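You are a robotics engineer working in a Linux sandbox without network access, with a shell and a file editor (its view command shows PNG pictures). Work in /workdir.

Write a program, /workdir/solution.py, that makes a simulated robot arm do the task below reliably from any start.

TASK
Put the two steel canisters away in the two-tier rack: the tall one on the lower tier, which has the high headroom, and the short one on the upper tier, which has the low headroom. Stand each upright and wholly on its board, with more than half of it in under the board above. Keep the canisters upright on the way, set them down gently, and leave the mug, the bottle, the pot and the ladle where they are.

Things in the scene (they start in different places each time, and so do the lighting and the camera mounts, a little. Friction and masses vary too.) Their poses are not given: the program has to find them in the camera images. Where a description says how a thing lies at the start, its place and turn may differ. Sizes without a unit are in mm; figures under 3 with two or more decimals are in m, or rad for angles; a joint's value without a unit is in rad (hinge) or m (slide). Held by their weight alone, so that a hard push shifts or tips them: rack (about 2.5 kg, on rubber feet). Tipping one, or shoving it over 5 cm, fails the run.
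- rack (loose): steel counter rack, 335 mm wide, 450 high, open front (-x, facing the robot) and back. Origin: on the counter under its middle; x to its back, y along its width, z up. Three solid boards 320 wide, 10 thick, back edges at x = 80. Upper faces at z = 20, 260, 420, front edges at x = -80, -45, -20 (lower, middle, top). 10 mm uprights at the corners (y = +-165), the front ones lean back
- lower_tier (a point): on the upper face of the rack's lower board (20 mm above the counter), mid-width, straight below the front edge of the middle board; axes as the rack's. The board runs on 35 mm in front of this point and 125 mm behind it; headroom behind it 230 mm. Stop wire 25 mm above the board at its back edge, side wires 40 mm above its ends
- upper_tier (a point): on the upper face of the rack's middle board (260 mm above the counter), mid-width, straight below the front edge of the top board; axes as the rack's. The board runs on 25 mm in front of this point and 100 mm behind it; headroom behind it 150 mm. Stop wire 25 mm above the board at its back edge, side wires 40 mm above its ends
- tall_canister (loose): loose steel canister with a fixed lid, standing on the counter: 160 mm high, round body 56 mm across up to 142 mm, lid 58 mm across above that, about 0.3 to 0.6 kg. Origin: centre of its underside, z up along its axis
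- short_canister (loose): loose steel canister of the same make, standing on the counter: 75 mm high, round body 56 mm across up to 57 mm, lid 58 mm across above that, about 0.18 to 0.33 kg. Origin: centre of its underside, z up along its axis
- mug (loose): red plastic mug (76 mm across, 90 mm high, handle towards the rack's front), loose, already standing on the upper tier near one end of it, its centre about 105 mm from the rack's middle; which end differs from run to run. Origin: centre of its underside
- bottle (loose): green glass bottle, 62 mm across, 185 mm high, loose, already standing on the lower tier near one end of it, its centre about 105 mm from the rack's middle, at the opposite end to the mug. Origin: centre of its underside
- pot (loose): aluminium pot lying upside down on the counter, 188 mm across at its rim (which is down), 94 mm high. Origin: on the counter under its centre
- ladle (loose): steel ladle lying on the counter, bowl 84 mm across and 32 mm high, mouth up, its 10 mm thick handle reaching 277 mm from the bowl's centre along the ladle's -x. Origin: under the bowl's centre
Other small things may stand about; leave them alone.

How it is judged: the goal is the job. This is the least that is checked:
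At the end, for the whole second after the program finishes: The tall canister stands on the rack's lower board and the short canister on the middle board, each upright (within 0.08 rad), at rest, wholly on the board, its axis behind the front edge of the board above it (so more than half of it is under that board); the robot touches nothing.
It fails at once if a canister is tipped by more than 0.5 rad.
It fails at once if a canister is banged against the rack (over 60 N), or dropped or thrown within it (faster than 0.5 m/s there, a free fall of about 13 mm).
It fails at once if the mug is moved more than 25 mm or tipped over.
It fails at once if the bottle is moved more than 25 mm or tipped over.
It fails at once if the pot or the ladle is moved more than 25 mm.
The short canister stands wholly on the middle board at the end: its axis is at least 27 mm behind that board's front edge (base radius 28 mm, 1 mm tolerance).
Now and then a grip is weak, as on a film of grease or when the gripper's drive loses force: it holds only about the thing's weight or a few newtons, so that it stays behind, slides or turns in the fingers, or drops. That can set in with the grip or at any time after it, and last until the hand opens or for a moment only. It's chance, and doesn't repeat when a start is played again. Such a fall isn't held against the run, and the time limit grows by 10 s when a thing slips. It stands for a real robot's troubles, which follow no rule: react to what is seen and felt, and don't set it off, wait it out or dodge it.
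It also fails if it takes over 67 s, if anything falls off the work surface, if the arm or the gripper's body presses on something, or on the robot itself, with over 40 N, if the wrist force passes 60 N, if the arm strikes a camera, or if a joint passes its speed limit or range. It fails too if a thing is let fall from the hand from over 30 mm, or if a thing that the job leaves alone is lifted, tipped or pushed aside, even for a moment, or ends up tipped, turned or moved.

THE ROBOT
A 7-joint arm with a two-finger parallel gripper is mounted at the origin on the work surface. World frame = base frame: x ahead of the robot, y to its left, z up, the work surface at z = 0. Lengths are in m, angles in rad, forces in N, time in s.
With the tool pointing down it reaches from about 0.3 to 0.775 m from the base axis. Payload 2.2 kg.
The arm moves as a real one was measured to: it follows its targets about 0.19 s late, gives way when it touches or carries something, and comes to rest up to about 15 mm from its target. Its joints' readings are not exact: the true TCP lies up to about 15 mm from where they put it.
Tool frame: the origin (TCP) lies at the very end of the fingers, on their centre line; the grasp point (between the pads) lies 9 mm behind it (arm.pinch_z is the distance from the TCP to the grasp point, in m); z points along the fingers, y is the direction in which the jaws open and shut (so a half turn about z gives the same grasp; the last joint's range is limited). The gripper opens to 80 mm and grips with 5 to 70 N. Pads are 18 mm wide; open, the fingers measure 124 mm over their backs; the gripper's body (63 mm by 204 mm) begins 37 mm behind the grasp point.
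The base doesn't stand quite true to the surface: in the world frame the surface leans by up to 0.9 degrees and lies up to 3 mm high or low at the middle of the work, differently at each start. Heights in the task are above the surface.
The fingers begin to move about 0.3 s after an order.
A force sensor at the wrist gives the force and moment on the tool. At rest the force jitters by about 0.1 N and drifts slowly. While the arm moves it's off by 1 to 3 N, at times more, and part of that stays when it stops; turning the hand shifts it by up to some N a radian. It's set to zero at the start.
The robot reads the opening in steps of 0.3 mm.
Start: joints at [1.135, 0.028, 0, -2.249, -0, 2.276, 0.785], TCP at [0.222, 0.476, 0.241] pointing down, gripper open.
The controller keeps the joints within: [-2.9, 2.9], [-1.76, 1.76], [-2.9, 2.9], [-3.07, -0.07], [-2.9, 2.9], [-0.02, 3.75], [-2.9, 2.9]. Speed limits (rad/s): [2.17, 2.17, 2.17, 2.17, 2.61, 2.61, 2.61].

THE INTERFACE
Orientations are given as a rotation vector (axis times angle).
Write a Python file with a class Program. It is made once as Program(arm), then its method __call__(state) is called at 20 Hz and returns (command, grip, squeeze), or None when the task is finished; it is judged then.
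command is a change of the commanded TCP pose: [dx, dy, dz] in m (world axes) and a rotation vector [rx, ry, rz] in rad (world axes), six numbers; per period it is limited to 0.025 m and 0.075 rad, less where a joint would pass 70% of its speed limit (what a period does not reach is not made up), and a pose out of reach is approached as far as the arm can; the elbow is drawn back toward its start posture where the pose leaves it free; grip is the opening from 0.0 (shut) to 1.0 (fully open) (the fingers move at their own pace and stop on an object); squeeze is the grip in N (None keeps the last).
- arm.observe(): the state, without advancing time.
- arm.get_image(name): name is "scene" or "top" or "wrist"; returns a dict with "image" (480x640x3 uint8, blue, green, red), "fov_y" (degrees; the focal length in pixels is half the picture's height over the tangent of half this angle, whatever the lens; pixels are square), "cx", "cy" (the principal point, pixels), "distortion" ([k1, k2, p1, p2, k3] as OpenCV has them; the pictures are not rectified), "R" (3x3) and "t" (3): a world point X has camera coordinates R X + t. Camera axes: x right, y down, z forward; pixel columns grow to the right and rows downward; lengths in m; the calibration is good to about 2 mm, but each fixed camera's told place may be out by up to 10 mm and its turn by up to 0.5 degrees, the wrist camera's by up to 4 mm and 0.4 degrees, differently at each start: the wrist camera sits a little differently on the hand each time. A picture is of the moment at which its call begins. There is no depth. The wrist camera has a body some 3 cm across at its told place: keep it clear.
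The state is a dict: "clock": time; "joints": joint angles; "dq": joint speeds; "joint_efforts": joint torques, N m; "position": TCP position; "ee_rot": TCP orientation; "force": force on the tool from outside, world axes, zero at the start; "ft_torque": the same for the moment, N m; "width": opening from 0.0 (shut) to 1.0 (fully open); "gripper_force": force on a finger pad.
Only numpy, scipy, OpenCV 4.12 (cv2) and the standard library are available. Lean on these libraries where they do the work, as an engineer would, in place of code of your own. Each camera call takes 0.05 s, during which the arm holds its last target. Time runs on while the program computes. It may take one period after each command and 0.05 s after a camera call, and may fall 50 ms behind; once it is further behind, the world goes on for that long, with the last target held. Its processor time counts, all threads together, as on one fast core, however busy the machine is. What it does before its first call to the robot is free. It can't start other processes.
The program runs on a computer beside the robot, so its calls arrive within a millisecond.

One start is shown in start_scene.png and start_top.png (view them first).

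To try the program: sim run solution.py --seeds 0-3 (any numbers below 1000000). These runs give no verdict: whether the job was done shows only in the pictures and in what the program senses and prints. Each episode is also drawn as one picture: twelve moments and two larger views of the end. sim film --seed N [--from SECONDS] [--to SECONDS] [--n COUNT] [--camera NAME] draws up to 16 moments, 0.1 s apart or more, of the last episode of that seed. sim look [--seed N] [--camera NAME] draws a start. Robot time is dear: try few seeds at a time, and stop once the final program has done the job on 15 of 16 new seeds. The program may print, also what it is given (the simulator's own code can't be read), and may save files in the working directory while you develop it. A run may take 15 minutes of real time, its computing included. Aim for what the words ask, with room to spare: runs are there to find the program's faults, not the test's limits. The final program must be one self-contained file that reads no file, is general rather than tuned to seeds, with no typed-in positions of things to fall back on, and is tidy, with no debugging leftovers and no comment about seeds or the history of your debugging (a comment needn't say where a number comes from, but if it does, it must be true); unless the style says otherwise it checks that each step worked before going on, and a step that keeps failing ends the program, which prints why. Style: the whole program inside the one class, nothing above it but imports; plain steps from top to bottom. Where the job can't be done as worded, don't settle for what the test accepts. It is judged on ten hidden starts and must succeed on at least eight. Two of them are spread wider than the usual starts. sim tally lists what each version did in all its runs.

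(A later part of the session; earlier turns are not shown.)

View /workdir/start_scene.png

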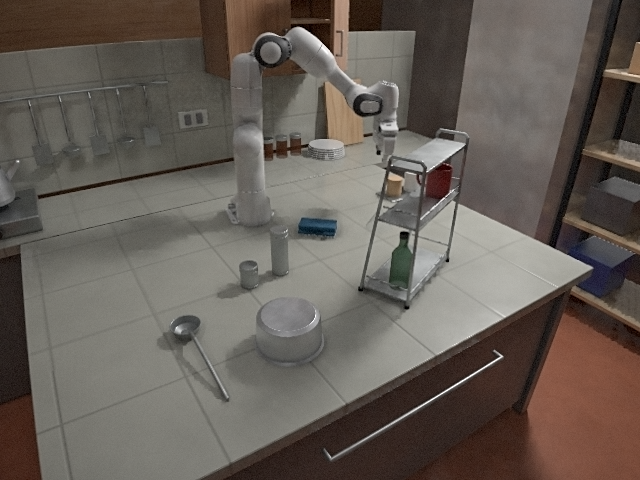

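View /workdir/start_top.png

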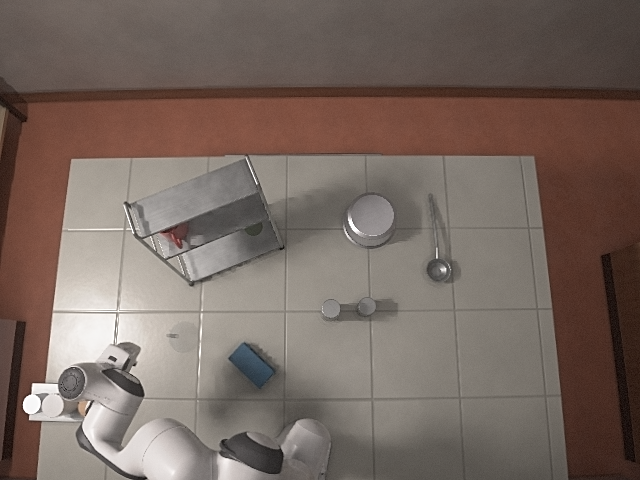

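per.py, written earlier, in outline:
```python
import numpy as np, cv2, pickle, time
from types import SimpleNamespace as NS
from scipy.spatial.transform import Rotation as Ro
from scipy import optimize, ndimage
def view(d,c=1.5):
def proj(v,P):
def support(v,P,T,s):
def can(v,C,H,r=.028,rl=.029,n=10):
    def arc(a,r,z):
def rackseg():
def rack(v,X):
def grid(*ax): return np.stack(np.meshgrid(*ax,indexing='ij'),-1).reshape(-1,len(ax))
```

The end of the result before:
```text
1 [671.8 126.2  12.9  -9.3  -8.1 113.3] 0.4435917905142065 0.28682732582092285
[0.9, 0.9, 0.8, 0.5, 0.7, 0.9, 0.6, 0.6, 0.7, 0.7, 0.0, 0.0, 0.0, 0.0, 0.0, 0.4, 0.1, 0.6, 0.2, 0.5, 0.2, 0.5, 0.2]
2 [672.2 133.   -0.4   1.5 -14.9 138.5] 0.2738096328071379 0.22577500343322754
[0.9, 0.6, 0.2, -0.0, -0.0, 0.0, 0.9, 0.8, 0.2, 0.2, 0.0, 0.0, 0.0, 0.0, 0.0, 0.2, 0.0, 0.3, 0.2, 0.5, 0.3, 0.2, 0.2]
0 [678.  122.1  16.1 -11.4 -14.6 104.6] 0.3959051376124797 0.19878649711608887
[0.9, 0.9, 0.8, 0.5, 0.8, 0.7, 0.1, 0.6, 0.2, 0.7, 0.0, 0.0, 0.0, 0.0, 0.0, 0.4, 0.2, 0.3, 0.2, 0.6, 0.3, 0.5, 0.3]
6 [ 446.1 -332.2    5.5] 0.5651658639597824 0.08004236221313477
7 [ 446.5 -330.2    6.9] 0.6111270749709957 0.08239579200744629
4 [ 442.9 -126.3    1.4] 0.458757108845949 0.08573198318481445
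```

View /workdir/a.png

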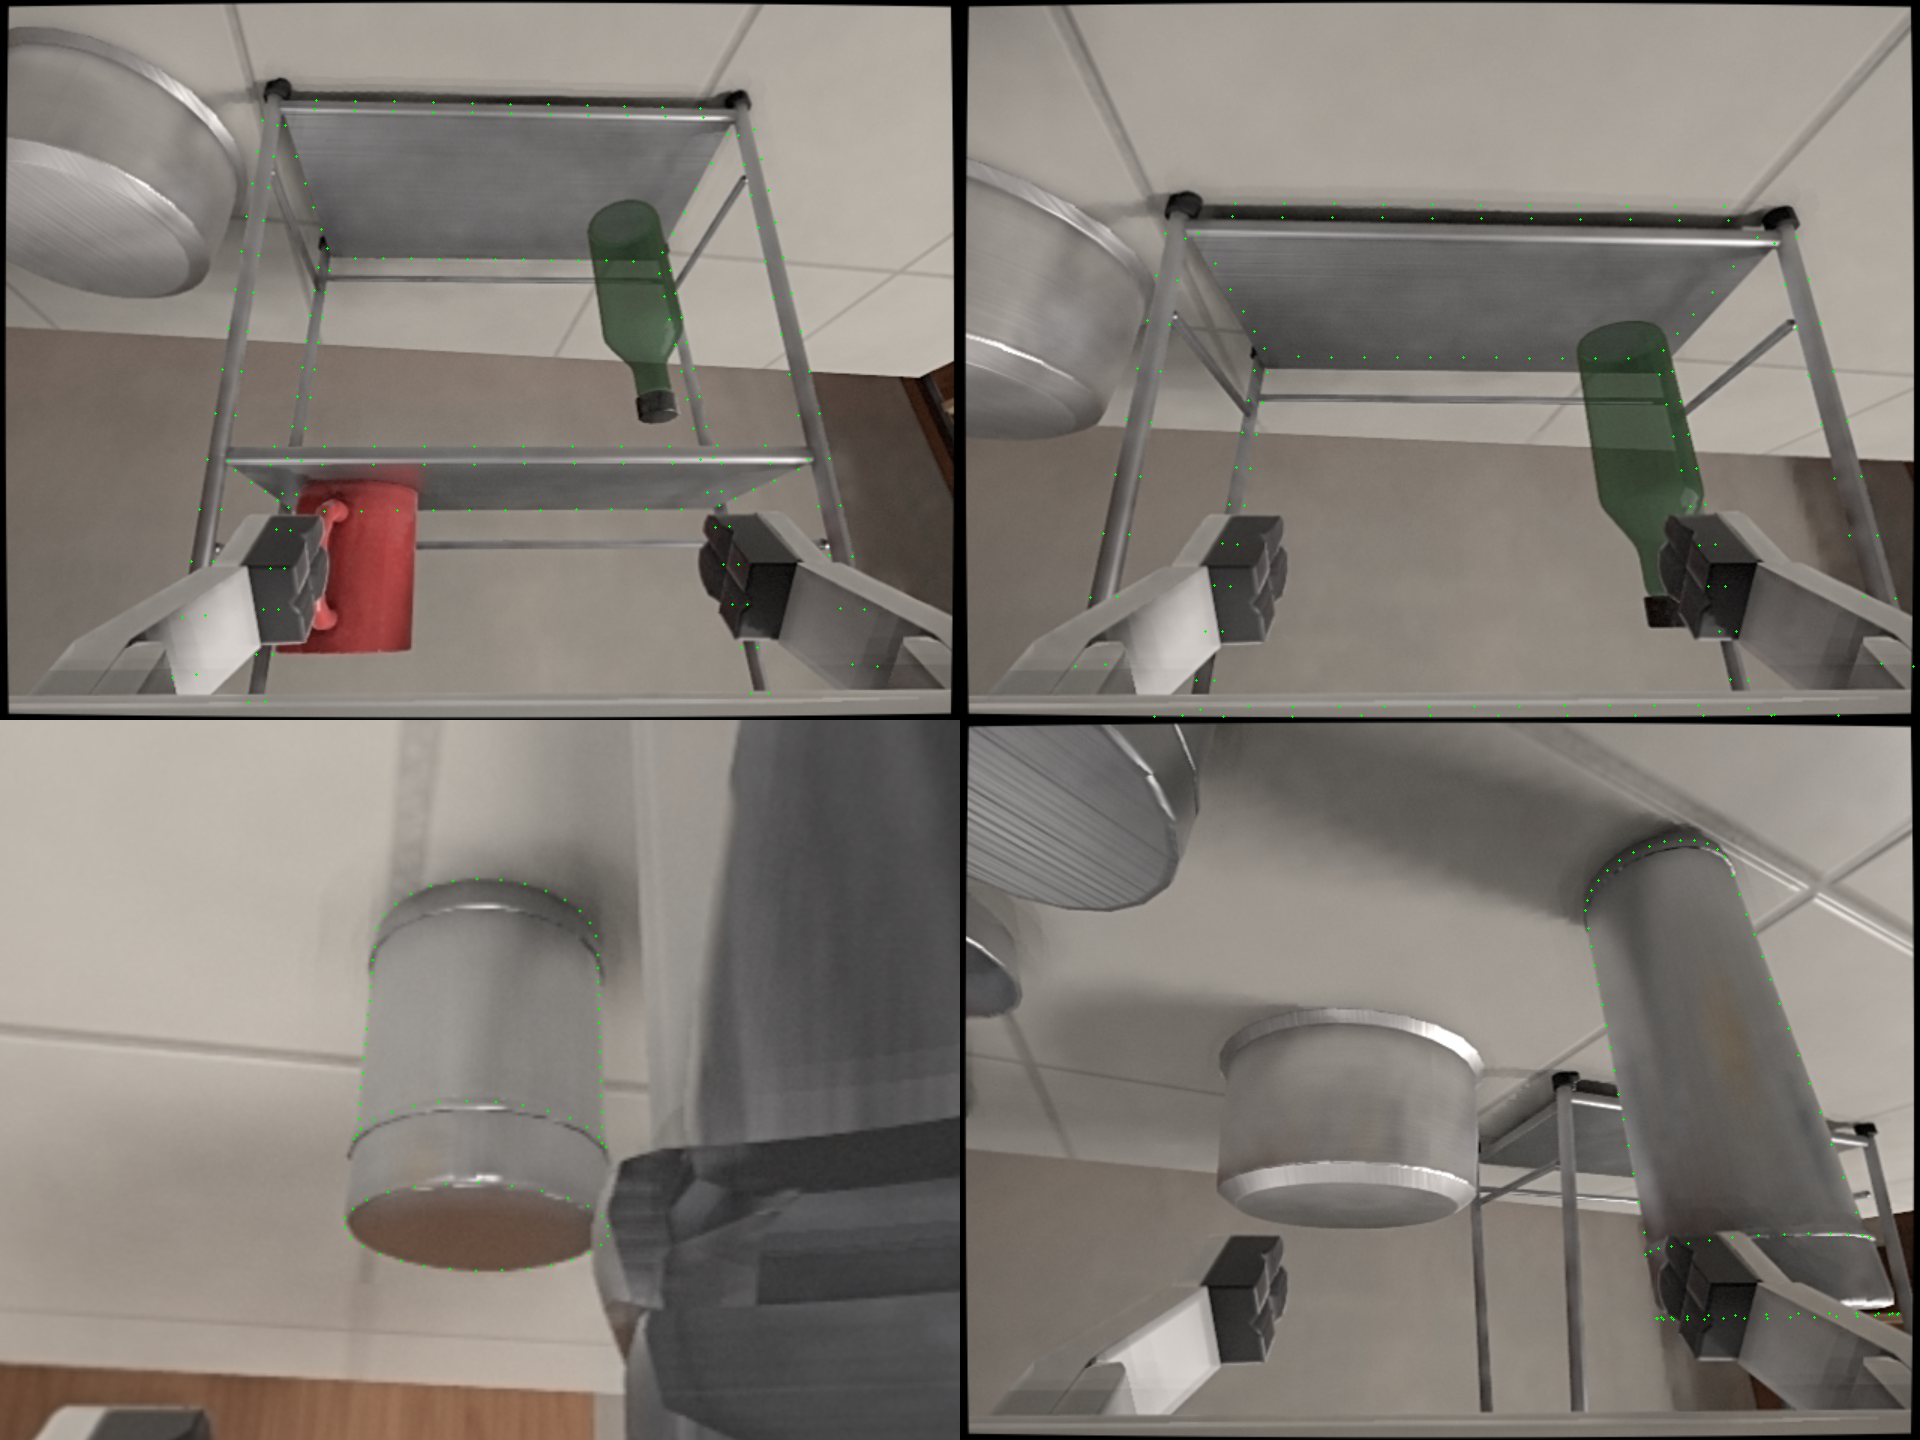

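```bash
cd /workdir; cat >> per.py <<'E'

def view(d,c=1.5,hand=False):
    h,w=d['image'].shape[:2]; f=h/2/np.tan(np.radians(d['fov_y']/2))
    K=np.array([[f,0,d['cx']],[0,f,d['cy']],[0,0,1]])
    m1,m2=cv2.initUndistortRectifyMap(K,np.asarray(d['distortion']),None,K,(w,h),cv2.CV_32FC1)
    im=cv2.remap(d['image'],m1,m2,cv2.INTER_LINEAR,borderMode=cv2.BORDER_REPLICATE)
    g=cv2.GaussianBlur(np.log(cv2.cvtColor(im,cv2.COLOR_BGR2GRAY).astype(np.float32)+20),(0,0),.7)
    gx=cv2.Sobel(g,-1,1,0,scale=100/8);gy=cv2.Sobel(g,-1,0,1,scale=100/8)
    thin=cv2.Canny((gx*50).astype(np.int16),(gy*50).astype(np.int16),25,25,L2gradient=True)>0
    if hand: thin[440:]=0
    m=thin/(gx*gx+gy*gy+c*c)
    R=np.asarray(d['R']);
    return NS(im=im,K=K,R=R,eye=-R.T@d['t'],E=np.dstack([(gy*gy-gx*gx)*m,-2*gx*gy*m]),bl={})
def support(v,P,T,s):
    if s not in v.bl: v.bl[s]=cv2.GaussianBlur(v.E,(0,0),s)*(2.5*s)
    a=proj(v,P);d=proj(v,P+1e-3*T)-a
    e=cv2.remap(v.bl[s],a.astype(np.float32),None,cv2.INTER_LINEAR)
    x,y=d[...,0],d[...,1]
    return np.tanh((e[...,0]*(x*x-y*y)+e[...,1]*2*x*y)/(x*x+y*y+1e-12))
def rackseg(g):
    x0,x1,yu,xb,xw,yw,rw=g
    S=[]
    for z,xf in ((.02,-.08),(.26,-.045),(.42,-.02)):
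        S+=[((xf,-.15,z),(xf,.15,z),0,.04),((xf,-.15,z-.01),(xf,.15,z-.01),0,.04),((.08,-.15,z),(.08,.15,z),0,.03)]
        for y in (-1,1): 
            S.append(((xf,y*.16,z),(.08,y*.16,z),0,.015))
        if z<.4:
          for r in (-rw,rw):
            S.append(((xw,-.15,z+.025),(xw,.15,z+.025),r,.04))
            for y in (-1,1): S.append(((xf+.01,y*yw,z+.04),(.07,y*yw,z+.04),r,.025))
    for y in (-yu,yu):
        for r in (-.005,.005):
            S+=[((x0,y,.02),(x1,y,.42),r,.02),((xb,y,.02),(xb,y,.42),r,.02)]
    P,T,Rr,I=[],[],[],[]
    for i,(a,b,r,st) in enumerate(S):
        a,b=np.array(a),np.array(b);L=np.linalg.norm(b-a);n=int(round(L,2)/st+.01)
        u=(np.arange(n)+.5)/n;P+=list(a+u[:,None]*(b-a));T+=[(b-a)/L]*n;Rr+=[r]*n;I+=[i]*n
    return np.array(P),np.array(T),np.array(Rr),np.array(I)
def rack(v,X,m):
    RP,RT,RR,RI=m
    X=np.atleast_2d(X);M=Ro.from_rotvec(X[:,3:]).as_matrix().transpose(0,2,1)
    P=RP@M+X[:,None,:3];T=RT@M
    n=np.cross(T,v.eye-P);n/=np.linalg.norm(n,axis=-1,keepdims=True)
    return P+RR[:,None]*n,T
def fit(f,x,step,sig):
    x=np.array(x,float);step=np.array(step)
    for s in sig:
        r=optimize.minimize(lambda u:-f(x+u*step,s)[0],0*x,method='Nelder-Mead',options=dict(initial_simplex=np.vstack([0*x,np.eye(len(x))*s/2]),xatol=.05,fatol=1e-3));x=x+r.x*step
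    return x,-r.fun
E
cat > t7.py <<'E'
from per import *
np.set_printoptions(precision=1,suppress=True,linewidth=190)
log,ims=pickle.load(open('d/e00.pkl','rb'))
V=[view(ims[k]['wrist'],hand=True) for k in (1,2,0,3,5)]
g=np.array([-.08,-.02,.165,.08,.08,.165,.002]);X=[np.array([.672,.126,.012,-.01,-.01,.11])]*5
for it in range(3):
  m=rackseg(g)
  for i,v in enumerate(V):
    f=lambda X,s:support(v,*rack(v,X,m),s).mean(1);x=X[i]
    if it==0:
      a=np.arange(-.015,.016,.003)
      G=x+grid(a,a,a,[0],[0],[-.015,0,.015]);x=G[f(G,3).argmax()]
    X[i],s=fit(f,x,[.002]*3+[.008]*3,(2.5,1.5,1));print(X[i]*1e3,s)
  for j in range(7):
    a=np.arange(-.008,.0081,.0005) if j<6 else np.arange(-.001,.0011,.0005);sc=[]
    for e in a:
      m=rackseg(g+np.eye(7)[j]*e);sc.append(sum(support(v,*rack(v,x,m),1.2).mean() for v,x in zip(V,X)))
    g[j]+=a[np.argmax(sc)]
  print('geom',g*1e3)
m=rackseg(g);out=[]
for v,x in zip(V[:2],X):
    im=cv2.resize(v.im,None,fx=1.5,fy=1.5);draw(v,rack(v,x,m)[0],im,k=1.5);out.append(im)
e=[cv2.cvtColor(cv2.resize((np.linalg.norm(v.E,axis=2)*255).astype(np.uint8),None,fx=1.5,fy=1.5),cv2.COLOR_GRAY2BGR) for v in (V[1],V[4])]
cv2.imwrite('a.png',np.vstack([np.hstack(out[:2]),np.hstack(e)]))
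v=view(ims[7]['wrist']);f=lambda X,s:support(v,*can(v,X,.075,n=14),s).mean(1)
x,s=fit(f,[.4465,-.3302,.0069],[.001]*3,(1,));print(x*1e3,s)
az=np.arctan2(*(v.eye-x)[1::-1])+np.linspace(-1,1,40)
for z in np.arange(-.003,.08,.001):
  s=support(v,(x+np.c_[.0285*np.cos(az),.0285*np.sin(az),0*az+z])[None],np.c_[-np.sin(az),np.cos(az),0*az],.7).mean()
  if s>.2: print('%.0f %.2f'%(z*1e3,s),end='; ')
E
python3 t7.py
```

View /workdir/a.png

```text
[672.4 126.4  12.4 -10.1 -12.5 113. ] 0.35423902932997503
[672.7 134.3  11.4  -1.4 -18.1 111.1] 0.21955523994477258
[678.  122.2  16.4 -11.8 -16.  108.3] 0.28724134037095816
[657.6 125.9  -2.  -11.5   8.9 120. ] 0.2514100790593073
[660.8 118.   -9.  -21.3  10.  112.4] 0.29080535994603446
geom [-79.5 -21.  165.   79.   80.  165.5   2.5]
[672.4 126.5  12.4 -10.  -11.1 111.5] 0.3696418282353007
[672.5 134.3  11.6   0.3 -16.3 113.3] 0.22610038799579113
[677.9 122.2  16.3 -11.2 -14.7 109.7] 0.2954527501202861
[657.9 125.8  -2.  -11.2   8.  118.6] 0.25401409666256164
[660.9 118.   -8.9 -20.7   9.4 111.4] 0.29605482984899917
geom [-79.  -22.  165.   78.5  80.  165.5   2.5]
[672.4 126.6  12.4  -9.6  -9.8 112.1] 0.3757176847585541
[672.3 134.3  11.7  -0.3 -14.5 114. ] 0.22695072011758835
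[677.9 122.2  16.1 -10.6 -14.  110. ] 0.2986918543774811
[657.9 125.7  -1.9 -11.3   9.4 117.4] 0.254731353155375
[660.5 117.8  -8.7 -20.6  11.8 110.4] 0.2985524044640523
geom [-79.  -22.5 165.   78.5  79.5 165.5   2.5]
[ 446.6 -330.4    6.9] 0.5346364446401272
-1 0.32; 0 0.64; 1 0.45; 2 0.36; 3 0.46; 4 0.25; 7 0.31; 8 0.31; 9 0.50; 10 0.48; 11 0.29; 57 0.36; 58 0.52; 59 0.55; 60 0.38; 71 0.20; 74 0.27; 75 0.46; 76 0.27; 79 0.26;
```

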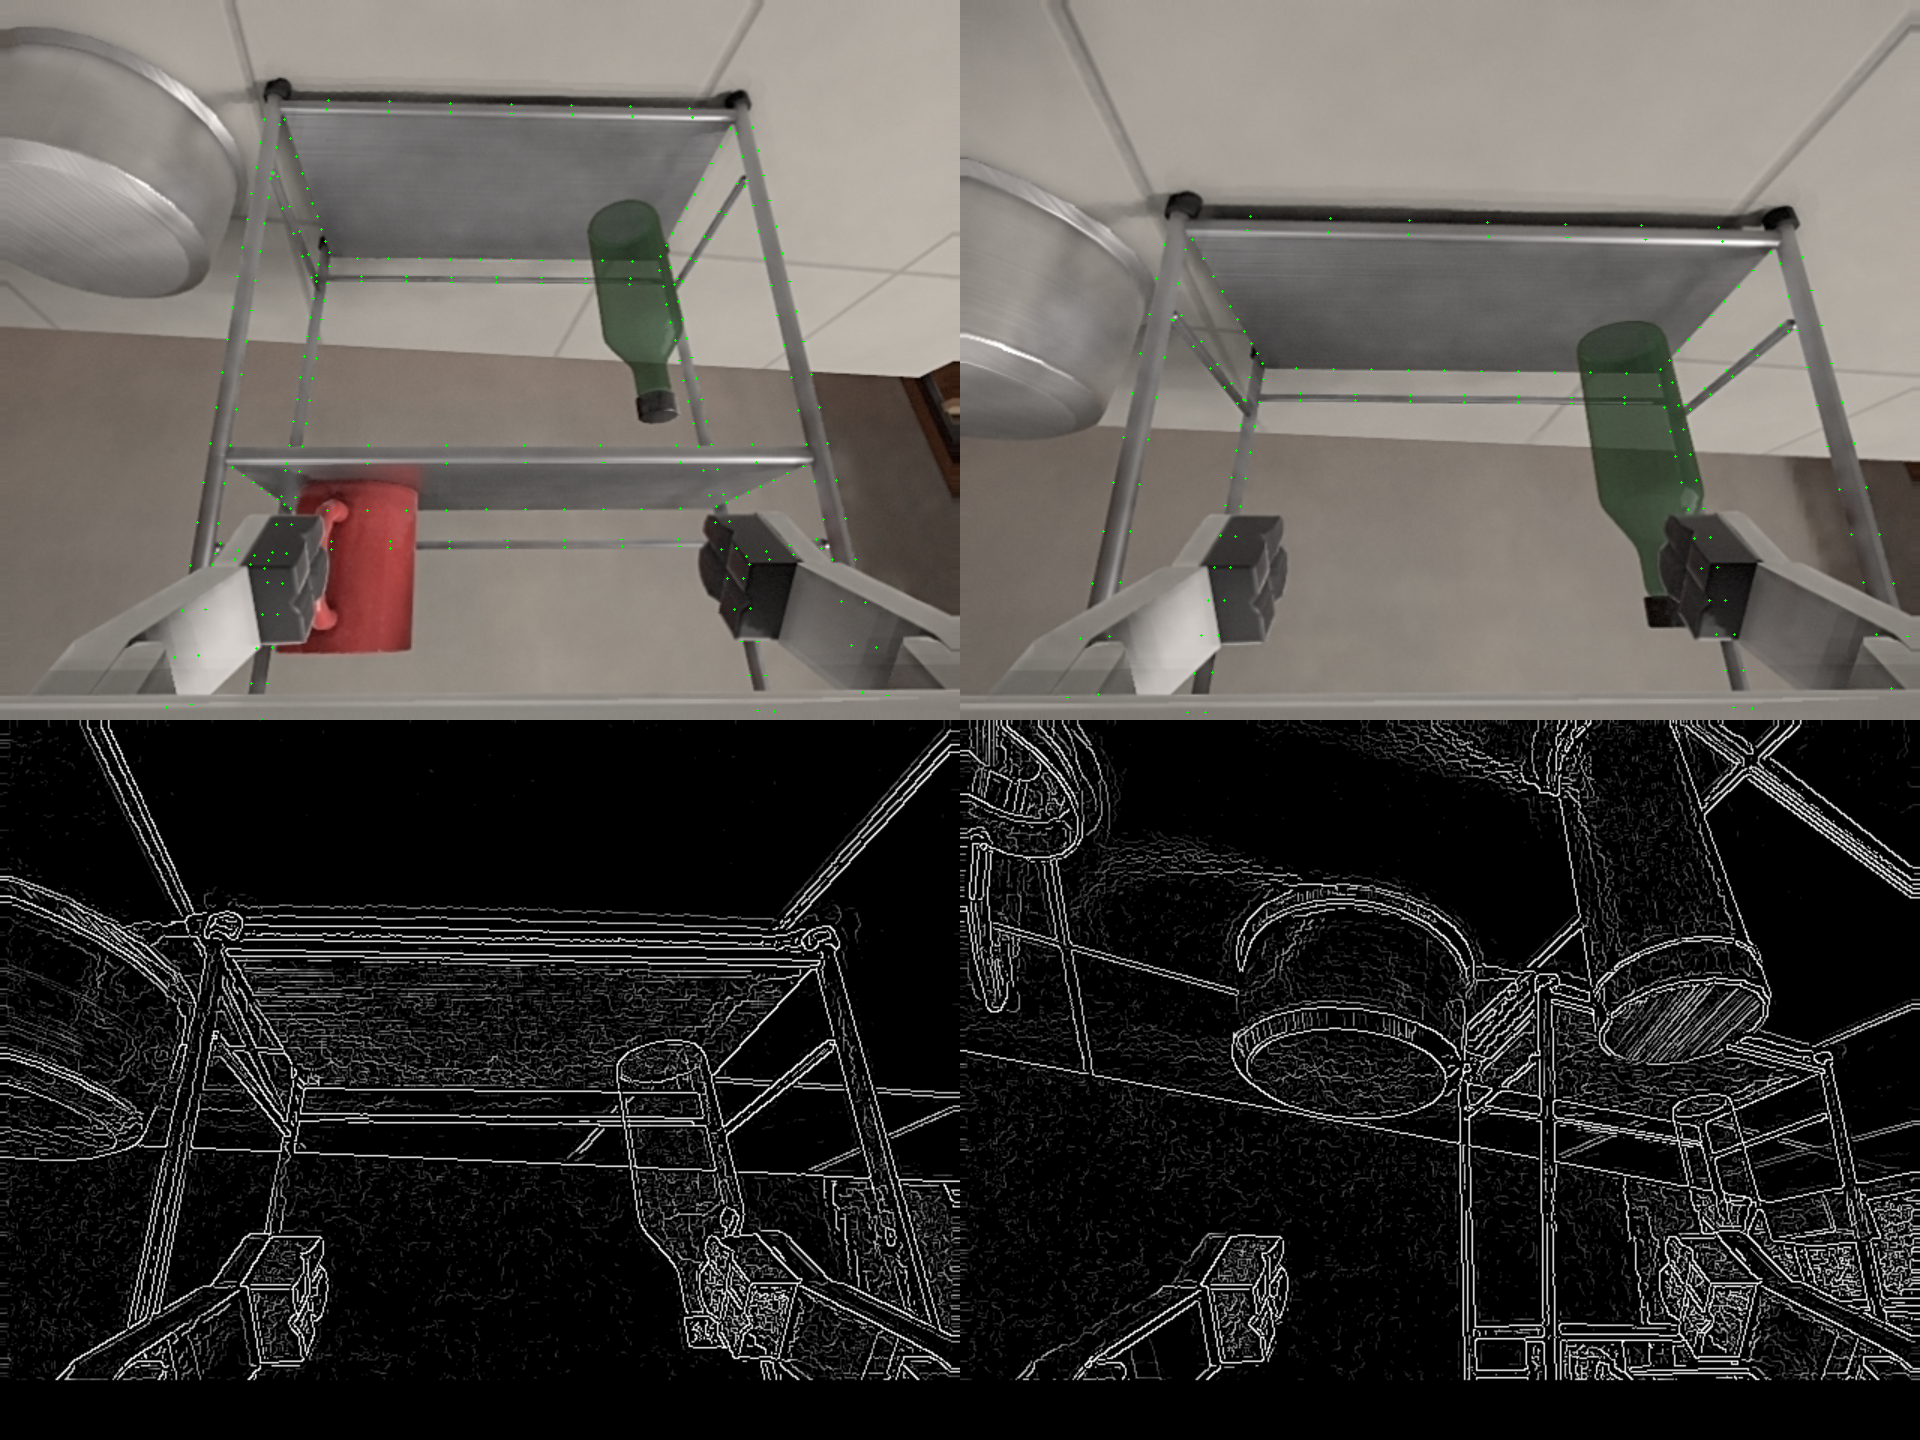

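```bash
cd /workdir; cat > solution.py <<'E'
from collections import deque
from types import SimpleNamespace

import cv2
import numpy as np
from scipy import ndimage, optimize
from scipy.spatial.transform import Rotation
from scipy.stats import qmc


class Program:
    """Puts the tall canister on the rack's lower tier and the short one on its upper tier.

    A canister is held by its lid, the hand pitched forward with its camera underneath, so
    that the hand slopes away from the board above. Things are found by matching their
    outlines to the edges in the pictures: roughly with the fixed cameras, then closely with
    the wrist camera, which cancels the errors of the joint readings.

    A hand pose is [x, y, z, heading, roll, pitch] of the grasp point, pitch counted down from
    level. Steps are generators that yield one command per period; a step whose check fails
    raises RuntimeError.
    """

    PERIOD = 0.05
    ATTEMPTS = 4
    RADIUS = 0.029                # of a canister's lid
    GRIP_DEPTH = 0.014            # grasp point below the top of the lid
    SQUEEZE = 55.0
    PITCH = np.radians(50)
    TRAVEL_HEIGHT = 0.26          # of the grasp point
    TRAVEL_SKEW = -0.8            # heading less bearing that keeps the wrist off its singularity
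    LANE = -0.18                  # rack x along which the hand travels past the rack
    SIDESTEP = 0.028              # from the rack's middle, away from the mug or the bottle
    BOARDS = ((0.02, -0.08), (0.26, -0.045), (0.42, -0.02))    # upper face z, front edge x

    def __init__(self, arm):
        self.arm = arm
        # depth: rack x of the axis when put away; board: z of the board; lip: x of the edge above
        self.tall = SimpleNamespace(name="tall", height=0.160, board=0.02, lip=-0.045, depth=-0.032)
        self.short = SimpleNamespace(name="short", height=0.075, board=0.26, lip=-0.02, depth=-0.004)
        self.on_counter = [self.tall, self.short]
        self.rack_lines = self.rack_model()
        self.hand_points = self.hand_model()
        self.camera_shift = np.zeros(3)
        self.mug_vote = 0.0
        self.grip = 1.0
        self.held = None
        self.steps = self.job()

    def __call__(self, state):
        self.state = state
        command = next(self.steps, None)
        return None if command is None else (command, self.grip, self.SQUEEZE)

    # ------------------------------------------------------------------ the job

    def job(self):
        self.start_tracking()
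        try:
            self.calibrate_wrist_camera()
            self.survey()
            order = [self.tall, self.short]
            if self.blocks_lower_tier(self.short.place):
                order.reverse()
            for can in order:
                yield from self.put_away(can)
            print("Both canisters are put away.")
        except RuntimeError as error:
            print(f"Giving up: {error}.")

    def put_away(self, can):
        for _ in range(self.ATTEMPTS):
            try:
                heading, room = self.best_heading(can, can.place, self.PITCH)
                if room < 0.018:
                    yield from self.move_to_open_ground(can)
                    heading, room = self.best_heading(can, can.place, self.PITCH)
                yield from self.pick(can, heading, self.PITCH)
                yield from self.carry_to_rack(can)
                yield from self.insert(can)
                yield from self.withdraw(can)
                self.on_counter.remove(can)
                return
            except RuntimeError as error:
                print(f"{self.state['clock']:.1f} s, {can.name} canister: {error}.")
                yield from self.recover(can)
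        raise RuntimeError(f"the {can.name} canister failed {self.ATTEMPTS} times")

    def pick(self, can, heading, pitch):
        def grasp(back=0.0):
            return self.grasp_pose(can, can.place, heading, pitch, back)

        above = grasp(0.075)
        above[2] = max(above[2], self.TRAVEL_HEIGHT - 0.03)
        yield from self.move(self.lane_pose(self.pose), self.lane_pose(above), above, grasp(0.075))
        yield from self.settle(0.005)
        can.place = self.locate(can, can.place, 0.035)
        yield from self.move(grasp(0.055), grasp(0.03), speed=0.12)
        yield from self.settle(0.003)
        can.place = self.locate(can, can.place, 0.008)
        yield from self.move(grasp(), speed=0.08, force=8.0)
        yield from self.settle(0.0012)

        yield from self.set_jaws(0.0)
        if abs(self.opening() - 2 * self.RADIUS) > 0.005:
            raise RuntimeError("the jaws did not close on it")
        self.held = can
        self.held_base, self.held_axis = self.to_tool(can.place), self.tool_pose()[1].inv().apply([0, 0, 1])
        self.check_hold(can, 0.007)
        yield from self.move(self.pose + [0, 0, 0.025, 0, 0, 0], speed=0.1)
        yield from self.wait(0.25)
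        self.check_hold(can, 0.004)

    def carry_to_rack(self, can):
        above = self.pose.copy()
        above[2] = max(above[2], self.TRAVEL_HEIGHT - 0.03)
        front = self.tier_pose(can, -0.135, 0.055, sideways=0.0, max_skew=-0.2)
        yield from self.move(above, self.lane_pose(above), self.lane_pose(front), front)
        yield from self.settle(0.005)
        self.locate_rack(can, 0.03)

    def insert(self, can):
        yield from self.move(self.tier_pose(can, can.depth - 0.05, 0.016), speed=0.1, turn=0.35, force=10.0)
        yield from self.settle(0.002)
        self.locate_rack(can, 0.008)
        yield from self.move(self.tier_pose(can, can.depth - 0.03, 0.008),
                             self.tier_pose(can, can.depth, 0.006), speed=0.06, turn=0.2, force=8.0)
        yield from self.settle(0.0015)
        yield from self.set_down(0.02)

    def withdraw(self, can):
        back = self.rack_turn.apply([-1, 0, 0])
        yield from self.move(self.pose + np.r_[0.075 * back + [0, 0, 0.025], 0, 0, 0], speed=0.12)
        yield from self.settle(0.006)
        view = self.look("wrist")
        can.place = self.locate(can, can.place, 0.012, view)
        self.fit_rack(view, can, 0.008)
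        x, y, z = self.to_rack(can.place)
        print(f"{self.state['clock']:.1f} s, {can.name} canister: stands {1000 * (x - can.lip):.0f} mm "
              f"behind the edge above, {1000 * (z - can.board):.0f} mm off the board.")

    def move_to_open_ground(self, can):
        """Takes a hemmed-in canister from above and stands it where the pitched hand has room."""
        heading, _ = self.best_heading(can, can.place, np.pi / 2)
        spot = self.open_ground(can, heading)
        seen = can.place
        yield from self.pick(can, heading, np.pi / 2)
        shift = np.r_[spot[:2] - seen[:2], 0, 0, 0, 0]
        yield from self.move(self.pose + shift, self.pose + shift - [0, 0, 0.012, 0, 0, 0], speed=0.15)
        yield from self.settle(0.004)
        yield from self.set_down(0.035)
        yield from self.move(self.pose + [0, 0, 0.06, 0, 0, 0])
        can.place = spot

    def recover(self, can):
        raise RuntimeError("no recovery")
        yield

    def set_down(self, reach):
        """Lowers the held canister until it is felt to stand, and lets go."""
        rest = np.mean([force[2] for force in self.forces][-3:])
        lowest = self.pose[2] - reach
        while self.state["force"][2] < rest + 3.5:
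            if self.pose[2] < lowest:
                raise RuntimeError("nothing was felt under it")
            yield from self.send(self.pose - [0, 0, 0.015 * self.PERIOD, 0, 0, 0])
        yield from self.send(self.pose + [0, 0, 0.002, 0, 0, 0])
        self.held.place = self.from_tool(self.held_base)
        self.held = None
        yield from self.set_jaws(1.0)

    # ------------------------------------------------------------------ planning

    def grasp_pose(self, can, place, heading, pitch, back=0.0):
        pose = np.r_[place + [0, 0, can.height - self.GRIP_DEPTH], heading, 0, pitch]
        pose[:3] -= self.orientation(pose).apply([0, 0, back])
        return pose

    def lane_pose(self, pose):
        """The pose near `pose` from which the hand can travel sideways past everything."""
        point = self.to_rack(np.r_[pose[:2], max(pose[2], self.TRAVEL_HEIGHT)])
        point[0] = min(point[0], self.LANE)
        point = self.from_rack(point)
        heading = min(pose[3], np.arctan2(point[1], point[0]) + self.TRAVEL_SKEW)
        return np.r_[point, heading, 0, pose[5]]

    def tier_pose(self, can, depth, lift, sideways=1.0, max_skew=0.05):
        """The pose that holds the canister `lift` above its board, its axis at rack x = `depth`."""
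        away = np.sign(self.mug_vote) * (1 if can is self.tall else -1)
        base = self.from_rack([depth, sideways * away * self.SIDESTEP, can.board + lift])
        excess = self.rack_turn.as_euler("ZXY")[0] - np.arctan2(base[1], base[0]) - max_skew
        skew = -np.clip(excess, 0, 0.06 if sideways else 0.3)
        turn = self.rack_turn * self.orientation([0, 0, 0, skew, 0, self.PITCH])
        return np.r_[base - turn.apply(self.held_base), turn.as_euler("ZXY") - [0, 0, np.pi / 2]]

    def best_heading(self, can, place, pitch):
        """The heading to grasp with, among those the wrist can take, and the room it leaves."""
        bearing = np.arctan2(place[1], place[0])
        skews = np.arange(-1.5, -0.25, 0.1) if pitch == self.PITCH else np.arange(-2.9, 0.25, 0.1)
        rooms = np.array([self.room(can, place, bearing + skew, pitch) for skew in skews])
        best = np.argmax(np.minimum(rooms, 0.045) - 0.01 * np.abs(skews - self.TRAVEL_SKEW))
        return bearing + skews[best], rooms[best]

    def room(self, can, place, heading, pitch):
        """The least distance from the hand to the rack, the pot and the other canister at a grasp."""
        pose = self.grasp_pose(can, np.r_[place[:2], 0], heading, pitch)
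        hand = self.orientation(pose).apply(self.hand_points) + pose[:3]
        round_things = [(self.pot, 0.09, 0.094)]
        round_things += [(other.seen, self.RADIUS, other.height) for other in self.on_counter if other is not can]
        gaps = [np.maximum(np.linalg.norm(hand[:, :2] - centre[:2], axis=1) - radius, hand[:, 2] - height)
                for centre, radius, height in round_things]
        x, y, z = self.to_rack(hand).T
        gaps.append(np.max([0.15 * z - 0.09 - x, np.abs(y) - 0.172, z - 0.45], axis=0))
        return np.min(gaps)

    def open_ground(self, can, heading):
        raise RuntimeError("no open ground")

    def blocks_lower_tier(self, place):
        x, y, _ = self.to_rack(place)
        return x > self.LANE - 0.08 and abs(y) < 0.13

    # ------------------------------------------------------------------ moving

    def start_tracking(self):
        point, turn = self.tool_pose()
        self.pose = np.r_[point, turn.as_euler("ZXY") - [0, 0, np.pi / 2]]
        self.trim = np.zeros(6)
        self.ordered = (np.array(self.state["position"]), turn)
        self.forces = deque([self.state["force"]], maxlen=5)

    def send(self, pose):
        """One period with `pose` as the target; notices a canister leaving the jaws."""
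        self.pose = pose
        turn = Rotation.from_rotvec(self.trim[3:]) * self.orientation(pose)
        tip = pose[:3] + self.trim[:3] + turn.apply([0, 0, self.arm.pinch_z])
        command = np.r_[tip - self.ordered[0], (turn * self.ordered[1].inv()).as_rotvec()]
        self.ordered = (tip, turn)
        yield command
        self.forces.append(self.state["force"])
        if self.held and self.opening() < 0.05:
            raise RuntimeError("it left the jaws")

    def wait(self, seconds):
        for _ in range(round(seconds / self.PERIOD)):
            yield from self.send(self.pose)

    def move(self, *poses, speed=0.25, turn=0.9, force=25.0):
        """Follows straight legs through `poses`, corners rounded; stops at an unexpected force."""
        path = np.array([self.pose, *poses])
        legs = np.diff(path, axis=0)
        lengths = np.hypot(np.linalg.norm(legs[:, :3], axis=1) / speed, np.linalg.norm(legs[:, 3:], axis=1) / turn)
        times = np.r_[0, np.cumsum(lengths + 1e-6)]
        window = 7 if speed > 0.15 else 3
        ticks = np.arange(1 - window // 2, times[-1] / self.PERIOD + window // 2 + 1) * self.PERIOD
        track = np.array([np.interp(ticks, times, values) for values in path.T]).T
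        rest = np.mean(self.forces, axis=0)
        for pose in ndimage.uniform_filter1d(track, window, axis=0, mode="nearest"):
            yield from self.send(pose)
            if np.linalg.norm(self.state["force"] - rest) > force:
                raise RuntimeError("the hand met something")

    def settle(self, tolerance):
        """Trims the target until the arm's readings agree with the pose asked for."""
        yield from self.wait(0.25)
        for _ in range(40):
            point, turn = self.tool_pose()
            error = np.r_[self.pose[:3] - point, (self.orientation(self.pose) * turn.inv()).as_rotvec()]
            if np.linalg.norm(error[:3]) < tolerance and np.linalg.norm(error[3:]) < 0.008 + 4 * tolerance:
                return
            self.trim += 0.15 * error
            yield from self.send(self.pose)
        if np.linalg.norm(error[:3]) > tolerance + 0.003:
            raise RuntimeError("the arm did not reach its target")

    def set_jaws(self, grip):
        self.grip = grip
        yield from self.wait(0.4)
        for _ in range(25):
            before = self.opening()
            yield from self.wait(0.1)
            if self.opening() > 0.077 if grip else self.opening() < 0.075 and before - self.opening() < 0.0005:
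                return
        raise RuntimeError("the jaws did not finish moving")

    # ------------------------------------------------------------------ frames

    @staticmethod
    def orientation(pose):
        return Rotation.from_euler("ZXY", [pose[3], pose[4], pose[5] + np.pi / 2])

    def tool_pose(self):
        turn = Rotation.from_rotvec(self.state["ee_rot"])
        return self.state["position"] - turn.apply([0, 0, self.arm.pinch_z]), turn

    def opening(self):
        return 0.08 * self.state["width"]

    def to_tool(self, point):
        origin, turn = self.tool_pose()
        return turn.inv().apply(point - origin)

    def from_tool(self, point):
        origin, turn = self.tool_pose()
        return origin + turn.apply(point)

    def to_rack(self, point):
        return self.rack_turn.inv().apply(point - self.rack_origin)

    def from_rack(self, point):
        return self.rack_origin + self.rack_turn.apply(point)

    # ------------------------------------------------------------------ finding things

    def calibrate_wrist_camera(self):
        """Finds how far the wrist camera sits from its told place, from the open fingers' pads."""
        view = self.look("wrist")
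        corners = np.array([[8, 43, 6], [8, 49.7, 6], [8, 49.7, -8.2], [-10.4, 49.7, -8.2], [-10.4, 42, -8.2]]) / 1000
        lines = [(a * side, b * side, 0, 0.0015) for side in ([1, 1, 1], [1, -1, 1])
                 for a, b in zip(corners, corners[1:])]
        points, directions, _ = self.sample_lines(lines)
        turn = self.tool_pose()[1]
        points, directions = self.from_tool(points), turn.apply(directions)
        shift, score = self.search(
            lambda shifts, blur: self.support(view, points + shifts[:, None], directions, blur),
            np.zeros(3), [0.006] * 3)
        if score > 0.3:
            self.camera_shift = -turn.inv().apply(shift)

    def survey(self):
        """Finds the rack, the pot and the canisters roughly, in the frame of the top camera."""
        top, scene = self.look("top"), self.look("scene")
        self.top_view = top
        poses = self.grid(np.arange(0.5, 0.85, 0.02), np.arange(-0.1, 0.48, 0.02), [0], [0], [0],
                          np.arange(-0.4, 0.9, 0.1))
        rough = tuple(part[::3] for part in self.rack_lines)
        pose = poses[np.argmax(self.rack_support(top, poses, np.zeros(3), 3, rough))]
        pose, score = self.search(lambda p, blur: self.rack_support(top, p, np.zeros(3), blur / 1.5),
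                                  pose, [0.025, 0.025, 0, 0, 0, 0.12], samples=512)
        if score < 0.15:
            raise RuntimeError("the rack was not found")
        self.rack_origin, self.rack_turn = pose[:3], Rotation.from_rotvec(pose[3:])
        self.vote_on_mug(top)
        self.vote_on_mug(scene)

        places = self.grid(np.arange(0.35, 0.9, 0.008), np.arange(-0.6, 0.3, 0.008), [0])
        pot = self.round_outline(top, places, [(0.094, 0, False), (0.086, 0.078, True), (0.07, 0.094, True)], 8)
        self.pot = places[np.argmax(self.support(top, *pot, 1.5))]

        places, tall = self.canister_map(self.tall, top, scene)
        _, short = self.canister_map(self.short, top, scene)
        pairs = []
        for first, second in ((tall, short), (short, tall)):
            i = np.argmax(first)
            j = np.argmax(second - 9 * (np.linalg.norm(places - places[i], axis=1) < 0.055))
            pairs.append((first[i] + second[j], (i, j) if first is tall else (j, i)))
        for can, index in zip((self.tall, self.short), max(pairs)[1]):
            can.place = can.seen = places[index]

    def canister_map(self, can, top, scene):
        """Places on the counter, and how well both fixed cameras support the canister at each."""
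        xs, ys = np.arange(0.3, 0.76, 0.005), np.arange(-0.56, 0.4, 0.005)
        places = self.grid(xs, ys, [0])
        above, aside = (self.support(view, *self.canister_outline(view, can, places, count=5), 1.0)
                        for view in (top, scene))
        aside = ndimage.maximum_filter(aside.reshape(len(xs), len(ys)), 11).ravel()
        x, y, _ = self.to_rack(places).T
        taken = (np.linalg.norm(places - self.pot, axis=1) < 0.11) | ((x > -0.095) & (np.abs(y) < 0.185))
        return places, np.where(taken, -1, above + aside)

    def vote_on_mug(self, view):
        """Adds evidence that the red mug is at the rack's +y end and the green bottle at the other."""
        patch = self.grid([-0.01, 0.01, 0.03], np.linspace(-0.025, 0.025, 7), np.linspace(0.01, 0.08, 7))
        for end in (1, -1):
            for centre, channel in (([0, 0.105 * end, 0.26], 2), ([0, -0.105 * end, 0.04], 1)):
                pixels = self.project(view, self.from_rack(patch + centre))[None].astype(np.float32)
                colour = cv2.remap(view.image, pixels, None, cv2.INTER_NEAREST)[0] + 10.0
                others = np.delete(colour, channel, axis=1).max(axis=1)
                self.mug_vote += end * np.mean(colour[:, channel] > (1.7 if channel == 2 else 1.12) * others)

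    def locate(self, can, guess, reach, view=None):
        """The centre of the standing canister's underside, as the wrist camera sees it."""
        view = view or self.look("wrist")
        place, score = self.search(
            lambda places, blur: self.support(view, *self.canister_outline(view, can, places), blur),
            guess, [reach, reach, min(reach, 0.025)])
        if score < 0.2:
            raise RuntimeError("it is not where it was expected")
        return place

    def check_hold(self, can, slack, view=None):
        """Measures where the canister sits in the hand, and objects if it has shifted."""
        view = view or self.look("wrist")
        before = self.from_tool(self.held_base)
        place = self.locate(can, before, 0.012, view)
        self.held_base = self.to_tool(place)
        if np.linalg.norm(place - before) > slack:
            raise RuntimeError("it slipped in the jaws")

    def locate_rack(self, can, reach):
        """Checks the hold and finds the rack in the same wrist picture."""
        view = self.look("wrist")
        self.check_hold(can, 0.005, view)
        outline = self.project(view, self.canister_outline(view, can, self.from_tool(self.held_base)[None])[0][0])
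        hidden = np.zeros(view.edges.shape[:2], np.uint8)
        cv2.fillConvexPoly(hidden, cv2.convexHull(outline.astype(np.int32)), 1)
        view.edges[cv2.dilate(hidden, np.ones((11, 11))) > 0] = 0
        self.fit_rack(view, can, reach)
        self.vote_on_mug(view)

    def fit_rack(self, view, can, reach):
        fingertips = int(self.project(view, self.from_tool(np.array([0.008, 0, 0.006])))[1])
        view.edges[fingertips - 3:] = 0
        view.blurred.clear()
        pivot = np.array([can.depth, 0, can.board])
        guess = np.r_[self.from_rack(pivot), self.rack_turn.as_rotvec()]
        tilt = 0.01 + 0.7 * reach
        pose, score = self.search(lambda poses, blur: self.rack_support(view, poses, pivot, blur),
                                  guess, [reach] * 3 + [tilt, tilt, 1.5 * tilt], samples=2048 if reach > 0.01 else 512)
        if score < 0.05:
            raise RuntimeError("the rack is not where it was expected")
        self.rack_turn = Rotation.from_rotvec(pose[3:])
        self.rack_origin = pose[:3] - self.rack_turn.apply(pivot)

    # ------------------------------------------------------------------ matching outlines to pictures

    def look(self, name):
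        """A rectified picture with its thinned edges, each as (cos, sin) of twice its direction."""
        self.state = self.arm.observe()
        shot = self.arm.get_image(name)
        height, width = shot["image"].shape[:2]
        focal = height / 2 / np.tan(np.radians(shot["fov_y"]) / 2)
        lens = np.array([[focal, 0, shot["cx"]], [0, focal, shot["cy"]], [0, 0, 1]])
        maps = cv2.initUndistortRectifyMap(lens, np.asarray(shot["distortion"]), None, lens, (width, height), cv2.CV_16SC2)
        image = cv2.remap(shot["image"], *maps, cv2.INTER_LINEAR, borderMode=cv2.BORDER_REPLICATE)
        grey = cv2.cvtColor(image, cv2.COLOR_BGR2GRAY).astype(np.float32)
        grey = cv2.GaussianBlur(100 * np.log(grey + 20), (0, 0), 0.7)
        gx, gy = cv2.Sobel(grey, -1, 1, 0, scale=1 / 8), cv2.Sobel(grey, -1, 0, 1, scale=1 / 8)
        ridge = cv2.Canny((50 * gx).astype(np.int16), (50 * gy).astype(np.int16), 25, 25, L2gradient=True) > 0
        weight = ridge / (gx * gx + gy * gy + 1.5 ** 2)
        eye = -np.asarray(shot["R"]).T @ shot["t"]
        if name == "wrist":
            eye = eye + self.tool_pose()[1].apply(self.camera_shift)
        return SimpleNamespace(image=image, eye=eye, matrix=lens @ shot["R"], blurred={},
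                               edges=cv2.merge([(gy * gy - gx * gx) * weight, -2 * gx * gy * weight]))

    @staticmethod
    def project(view, points):
        rays = (points - view.eye) @ view.matrix.T
        return rays[..., :2] / np.maximum(rays[..., 2:], 1e-3)

    def support(self, view, points, directions, blur):
        """For each outline (a row of points), how much of it has an edge running the same way."""
        if blur not in view.blurred:
            view.blurred[blur] = cv2.GaussianBlur(view.edges, (0, 0), blur) * (2.5 * blur)
        pixels = self.project(view, points)
        along = self.project(view, points + 1e-3 * directions) - pixels
        edges = cv2.remap(view.blurred[blur], pixels.astype(np.float32), None, cv2.INTER_LINEAR)
        u, v = along[..., 0], along[..., 1]
        agreement = (edges[..., 0] * (u * u - v * v) + edges[..., 1] * 2 * u * v) / (u * u + v * v + 1e-12)
        return np.tanh(agreement).mean(axis=-1)

    @staticmethod
    def search(score, guess, reach, samples=1024):
        """The best-scoring parameters within `reach` of `guess`, going from blurred to sharp edges."""
        reach = np.asarray(reach)
        trials = 2 * qmc.Sobol(len(guess), rng=0).random(samples) - 1
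        trials = trials[np.argsort(-score(guess + trials * reach, 4.0))[:32]]
        for blur in (2.0, 1.0):
            result = optimize.differential_evolution(
                lambda x: -score(guess + x.T * reach, blur), [(-1.2, 1.2)] * len(guess), init=trials,
                strategy="randtobest1bin", mutation=(0.4, 0.9), recombination=0.9, maxiter=18, tol=0.002,
                rng=0, polish=False, vectorized=True, updating="deferred")
            trials = result.population
        return guess + result.x * reach, -result.fun

    @staticmethod
    def grid(*axes):
        return np.stack(np.meshgrid(*axes, indexing="ij"), axis=-1).reshape(-1, len(axes)).astype(float)

    # ------------------------------------------------------------------ shapes

    @staticmethod
    def sample_lines(lines):
        """Points, directions and rod radii along lines given as (start, end, radius, spacing)."""
        rows = []
        for start, end, radius, spacing in lines:
            span = np.subtract(end, start)
            length = np.linalg.norm(span)
            count = round(length / spacing)
            rows += [np.r_[start + span * (i + 0.5) / count, span / length, radius] for i in range(count)]
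        rows = np.array(rows)
        return rows[:, :3], rows[:, 3:6], rows[:, 6:]

    def rack_model(self):
        """The boards' edges and, with a signed radius, both flanks of the uprights and wires."""
        lines = []
        for z, front in self.BOARDS:
            lines += [((front, -0.15, h), (front, 0.15, h), 0, 0.04) for h in (z, z - 0.01)]
            lines += [((0.08, -0.15, z), (0.08, 0.15, z), 0, 0.03)]
            lines += [((front, y, z), (0.08, y, z), 0, 0.018) for y in (-0.16, 0.16)]
        for flank in (-1, 1):
            for z, front in self.BOARDS[:2]:
                lines += [((0.08, -0.15, z + 0.025), (0.08, 0.15, z + 0.025), 0.0025 * flank, 0.04)]
                lines += [((front + 0.01, y, z + 0.04), (0.07, y, z + 0.04), 0.0025 * flank, 0.025)
                          for y in (-0.165, 0.165)]
            for y in (-0.165, 0.165):
                lines += [((-0.079, y, 0.02), (-0.022, y, 0.42), 0.005 * flank, 0.025),
                          ((0.079, y, 0.02), (0.079, y, 0.42), 0.005 * flank, 0.025)]
        return self.sample_lines(lines)

    def rack_support(self, view, poses, pivot, blur, lines=None):
        """Support for rack poses, each the place of the rack point `pivot` and a rotation vector."""
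        points, directions, radii = lines or self.rack_lines
        middle = poses.mean(axis=0)
        eye = Rotation.from_rotvec(middle[3:]).inv().apply(view.eye - middle[:3]) + pivot
        across = np.cross(directions, eye - points)
        points = points - pivot + radii * across / np.linalg.norm(across, axis=1, keepdims=True)
        turns = Rotation.from_rotvec(poses[:, 3:]).as_matrix().transpose(0, 2, 1)
        return self.support(view, points @ turns + poses[:, None, :3], directions @ turns, blur)

    @staticmethod
    def round_outline(view, places, rings, count, side=None):
        """Outlines of an upright round thing: rings (radius, z, seen whole) and sides (radius, top)."""
        towards = view.eye[:2] - places[:, :2]
        facing = np.arctan2(towards[:, 1:], towards[:, :1])
        flank = np.arccos(np.minimum(rings[0][0] / np.linalg.norm(towards, axis=1, keepdims=True), 1))
        spread = np.linspace(-0.9, 0.9, count)
        points, directions = [], []
        for radius, z, whole in rings:
            angle = facing + (np.arange(2 * count) * np.pi / count if whole else flank * spread)
            points.append(np.dstack([radius * np.cos(angle), radius * np.sin(angle), np.full_like(angle, z)]))
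            directions.append(np.dstack([-np.sin(angle), np.cos(angle), np.zeros_like(angle)]))
        for sign in (-1, 1) if side else ():
            angle = facing + sign * flank
            points.append(np.dstack(np.broadcast_arrays(
                side[0] * np.cos(angle), side[0] * np.sin(angle), side[1] * (spread + 1) / 2)))
            directions.append(np.broadcast_to([0, 0, 1], points[-1].shape))
        return np.hstack(points) + places[:, None], np.hstack(directions)

    def canister_outline(self, view, can, places, count=14):
        rings = [(0.028, 0, False), (0.0285, 0.009, False),
                 (self.RADIUS, can.height - 0.0165, False), (self.RADIUS, can.height, True)]
        return self.round_outline(view, places, rings, count, side=(0.028, can.height - 0.018))

    def hand_model(self):
        """Points that fill out the open fingers, the gripper's body, the camera and the wrist."""
        fingers = self.grid([-0.011, 0.011], [-0.062, -0.04, 0.04, 0.062], [0.009, -0.015, -0.037])
        body = self.grid([-0.032, 0, 0.032], np.linspace(-0.102, 0.102, 11), np.linspace(-0.037, -0.13, 5))
        camera = self.grid([0.05, 0.088], [-0.025, -0.006, 0.013], [-0.065, -0.103])
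        wrist = self.grid([-0.06, 0, 0.06], [-0.06, 0, 0.06], np.linspace(-0.15, -0.3, 4))
        return np.vstack([fingers, body, camera, wrist])
E
cat > dbg.py <<'E'

import pickle as _pk, time as _tm, glob as _gl, sys as _sy, os as _os
_Base=Program
class Program(_Base):
    def __init__(s,arm):
        s._log=[];s._shots=[];s._fits=[]
        class A:
            pinch_z=arm.pinch_z
            def observe(a): return arm.observe()
            def get_image(a,n):
                d=arm.get_image(n); s._shots.append((n,d,s.state)); return d
        super().__init__(A())
    def search(s,score,guess,reach,samples=1024):
        t=_tm.process_time();x,sc=_Base.search(score,guess,reach,samples)
        who=_sy._getframe(1).f_code.co_name;who2=_sy._getframe(2).f_code.co_name
        s._fits.append((len(s._shots)-1,who,who2,np.array(guess),np.array(reach),x,sc,getattr(_sy._getframe(1).f_locals.get('can'),'name',None)))
        if VERB: print(' %.1f %s/%s sc %.2f d'%(s.state['clock'],who2,who,sc),((x-guess)*1e3).round(1),'%.2fs'%(_tm.process_time()-t))
        return x,sc
    def survey(s):
        super().survey();print('rack',s.rack_origin.round(3),s.rack_turn.as_rotvec()[2].round(2),'tall',s.tall.place[:2].round(3),'short',s.short.place[:2].round(3),'pot',s.pot[:2].round(3),'vote %.2f'%s.mug_vote)
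    def __call__(s,st):
        try: r=super().__call__(st)
        except Exception:
            import traceback;traceback.print_exc(file=_sy.stdout);r=None
        g=s.steps;names=[]
        while g is not None and g.gi_frame is not None: names.append(g.gi_code.co_name);g=g.gi_yieldfrom
        s._log.append((st,s.pose.copy(),s.trim.copy(),'/'.join(names[2:-1])))
        if r is None or st['clock']>90:
            Q=np.array([l[0]['joints'] for l in s._log])
            n=len(_gl.glob('/workdir/d/r*.pkl'))
            print('log r%03d'%n,'q5min %.2f q6max %.2f q4min %.2f q7min %.2f |q3| %.2f vote %.1f'%(Q[:,4].min(),Q[:,5].max(),Q[:,3].min(),Q[:,6].min(),abs(Q[:,2]).max(),s.mug_vote))
            _pk.dump((s._log,s._shots,s._fits,s.camera_shift),open('/workdir/d/r%03d.pkl'%n,'wb'));return None
        return r
E
cat > go.sh <<'E'
(cat solution.py; echo "VERB=${2:-0}"; cat dbg.py) > dev.py; sim run dev.py --seeds $1
E
cat > off.py <<'E'
import pickle,glob,time,numpy as np,cv2
from solution import Program
class Arm:
    pinch_z=.0088
    def __init__(s,d): s.d=d
    def observe(s): return s.d['st']
    def get_image(s,n): return s.d[n]
def starts():
    for fn in sorted(glob.glob('d/p*.pkl')): yield fn,pickle.load(open(fn,'rb'))
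    for fn in sorted(glob.glob('d/r*.pkl')):
        sh=pickle.load(open(fn,'rb'))[1]
        d={n:x for n,x,_ in sh[:3]};d['st']=sh[0][2];yield fn,d
if __name__=='__main__':
  cv2.setNumThreads(1)
  for fn,d in starts():
    p=Program(Arm(d));p.state=d['st'];t=time.process_time();p.calibrate_wrist_camera();t1=time.process_time();p.survey()
    s='%.2f %.2f'%(t1-t,time.process_time()-t1)
    a=p.best_heading(p.tall,p.tall.place,p.PITCH);p.on_counter.remove(p.tall);b=p.best_heading(p.short,p.short.place,p.PITCH)
    print(fn,s,(p.camera_shift*1e3).round(1),p.rack_origin[:2].round(3),p.rack_turn.as_rotvec()[2].round(2),p.tall.place[:2].round(3),p.short.place[:2].round(3),p.pot[:2].round(2),'%.2f'%p.mug_vote,np.round([*a,*b],3))
E
OMP_NUM_THREADS=1 python3 off.py
```

```text
d/p00.pkl 0.08 0.70 [ 1.9 -1.8  0.2] [0.676 0.128] 0.11 [ 0.455 -0.125] [ 0.44  -0.315] [ 0.68 -0.18] -0.33 [-1.068  0.086 -1.421  0.064]
d/p01.pkl 0.04 0.79 [ 2.8 -1.  -1.4] [0.672 0.261] 0.12 [ 0.53  -0.125] [ 0.59 -0.26] [ 0.72 -0.17] -0.80 [-1.032  0.052 -0.815 -0.005]
d/p02.pkl 0.04 0.72 [-1.  -0.5 -4.2] [0.666 0.271] 0.11 [ 0.59 -0.06] [ 0.49 -0.36] [ 0.73 -0.21] -0.94 [-0.501  0.037 -1.434  0.063]
d/p03.pkl 0.03 0.62 [ 1.8  2.3 -0.6] [0.646 0.23 ] 0.37 [ 0.49  -0.185] [ 0.525 -0.01 ] [ 0.69 -0.16] -2.00 [-1.161  0.05  -0.519  0.046]
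d/p04.pkl 0.03 0.59 [-0.5 -0.6  0.7] [0.668 0.205] 0.27 [ 0.52  -0.325] [ 0.535 -0.15 ] [ 0.72 -0.19] -0.91 [-1.359  0.06  -0.973  0.049]
d/p05.pkl 0.03 0.56 [-2.3 -1.6 -3.3] [0.626 0.3  ] 0.18 [ 0.465 -0.29 ] [ 0.475 -0.1  ] [ 0.69 -0.18] 1.88 [-1.358  0.06  -1.007  0.084]
d/p06.pkl 0.03 0.61 [ 0.1 -1.8  1.7] [0.637 0.156] 0.21 [0.52 0.04] [ 0.475 -0.33 ] [ 0.69 -0.18] 0.03 [-0.223  0.031 -1.407  0.048]
d/p07.pkl 0.03 0.57 [-0.3  0.8  0.1] [0.658 0.221] 0.17 [ 0.555 -0.18 ] [ 0.585 -0.27 ] [ 0.73 -0.18] -0.37 [-0.914  0.049 -0.732  0.009]
```

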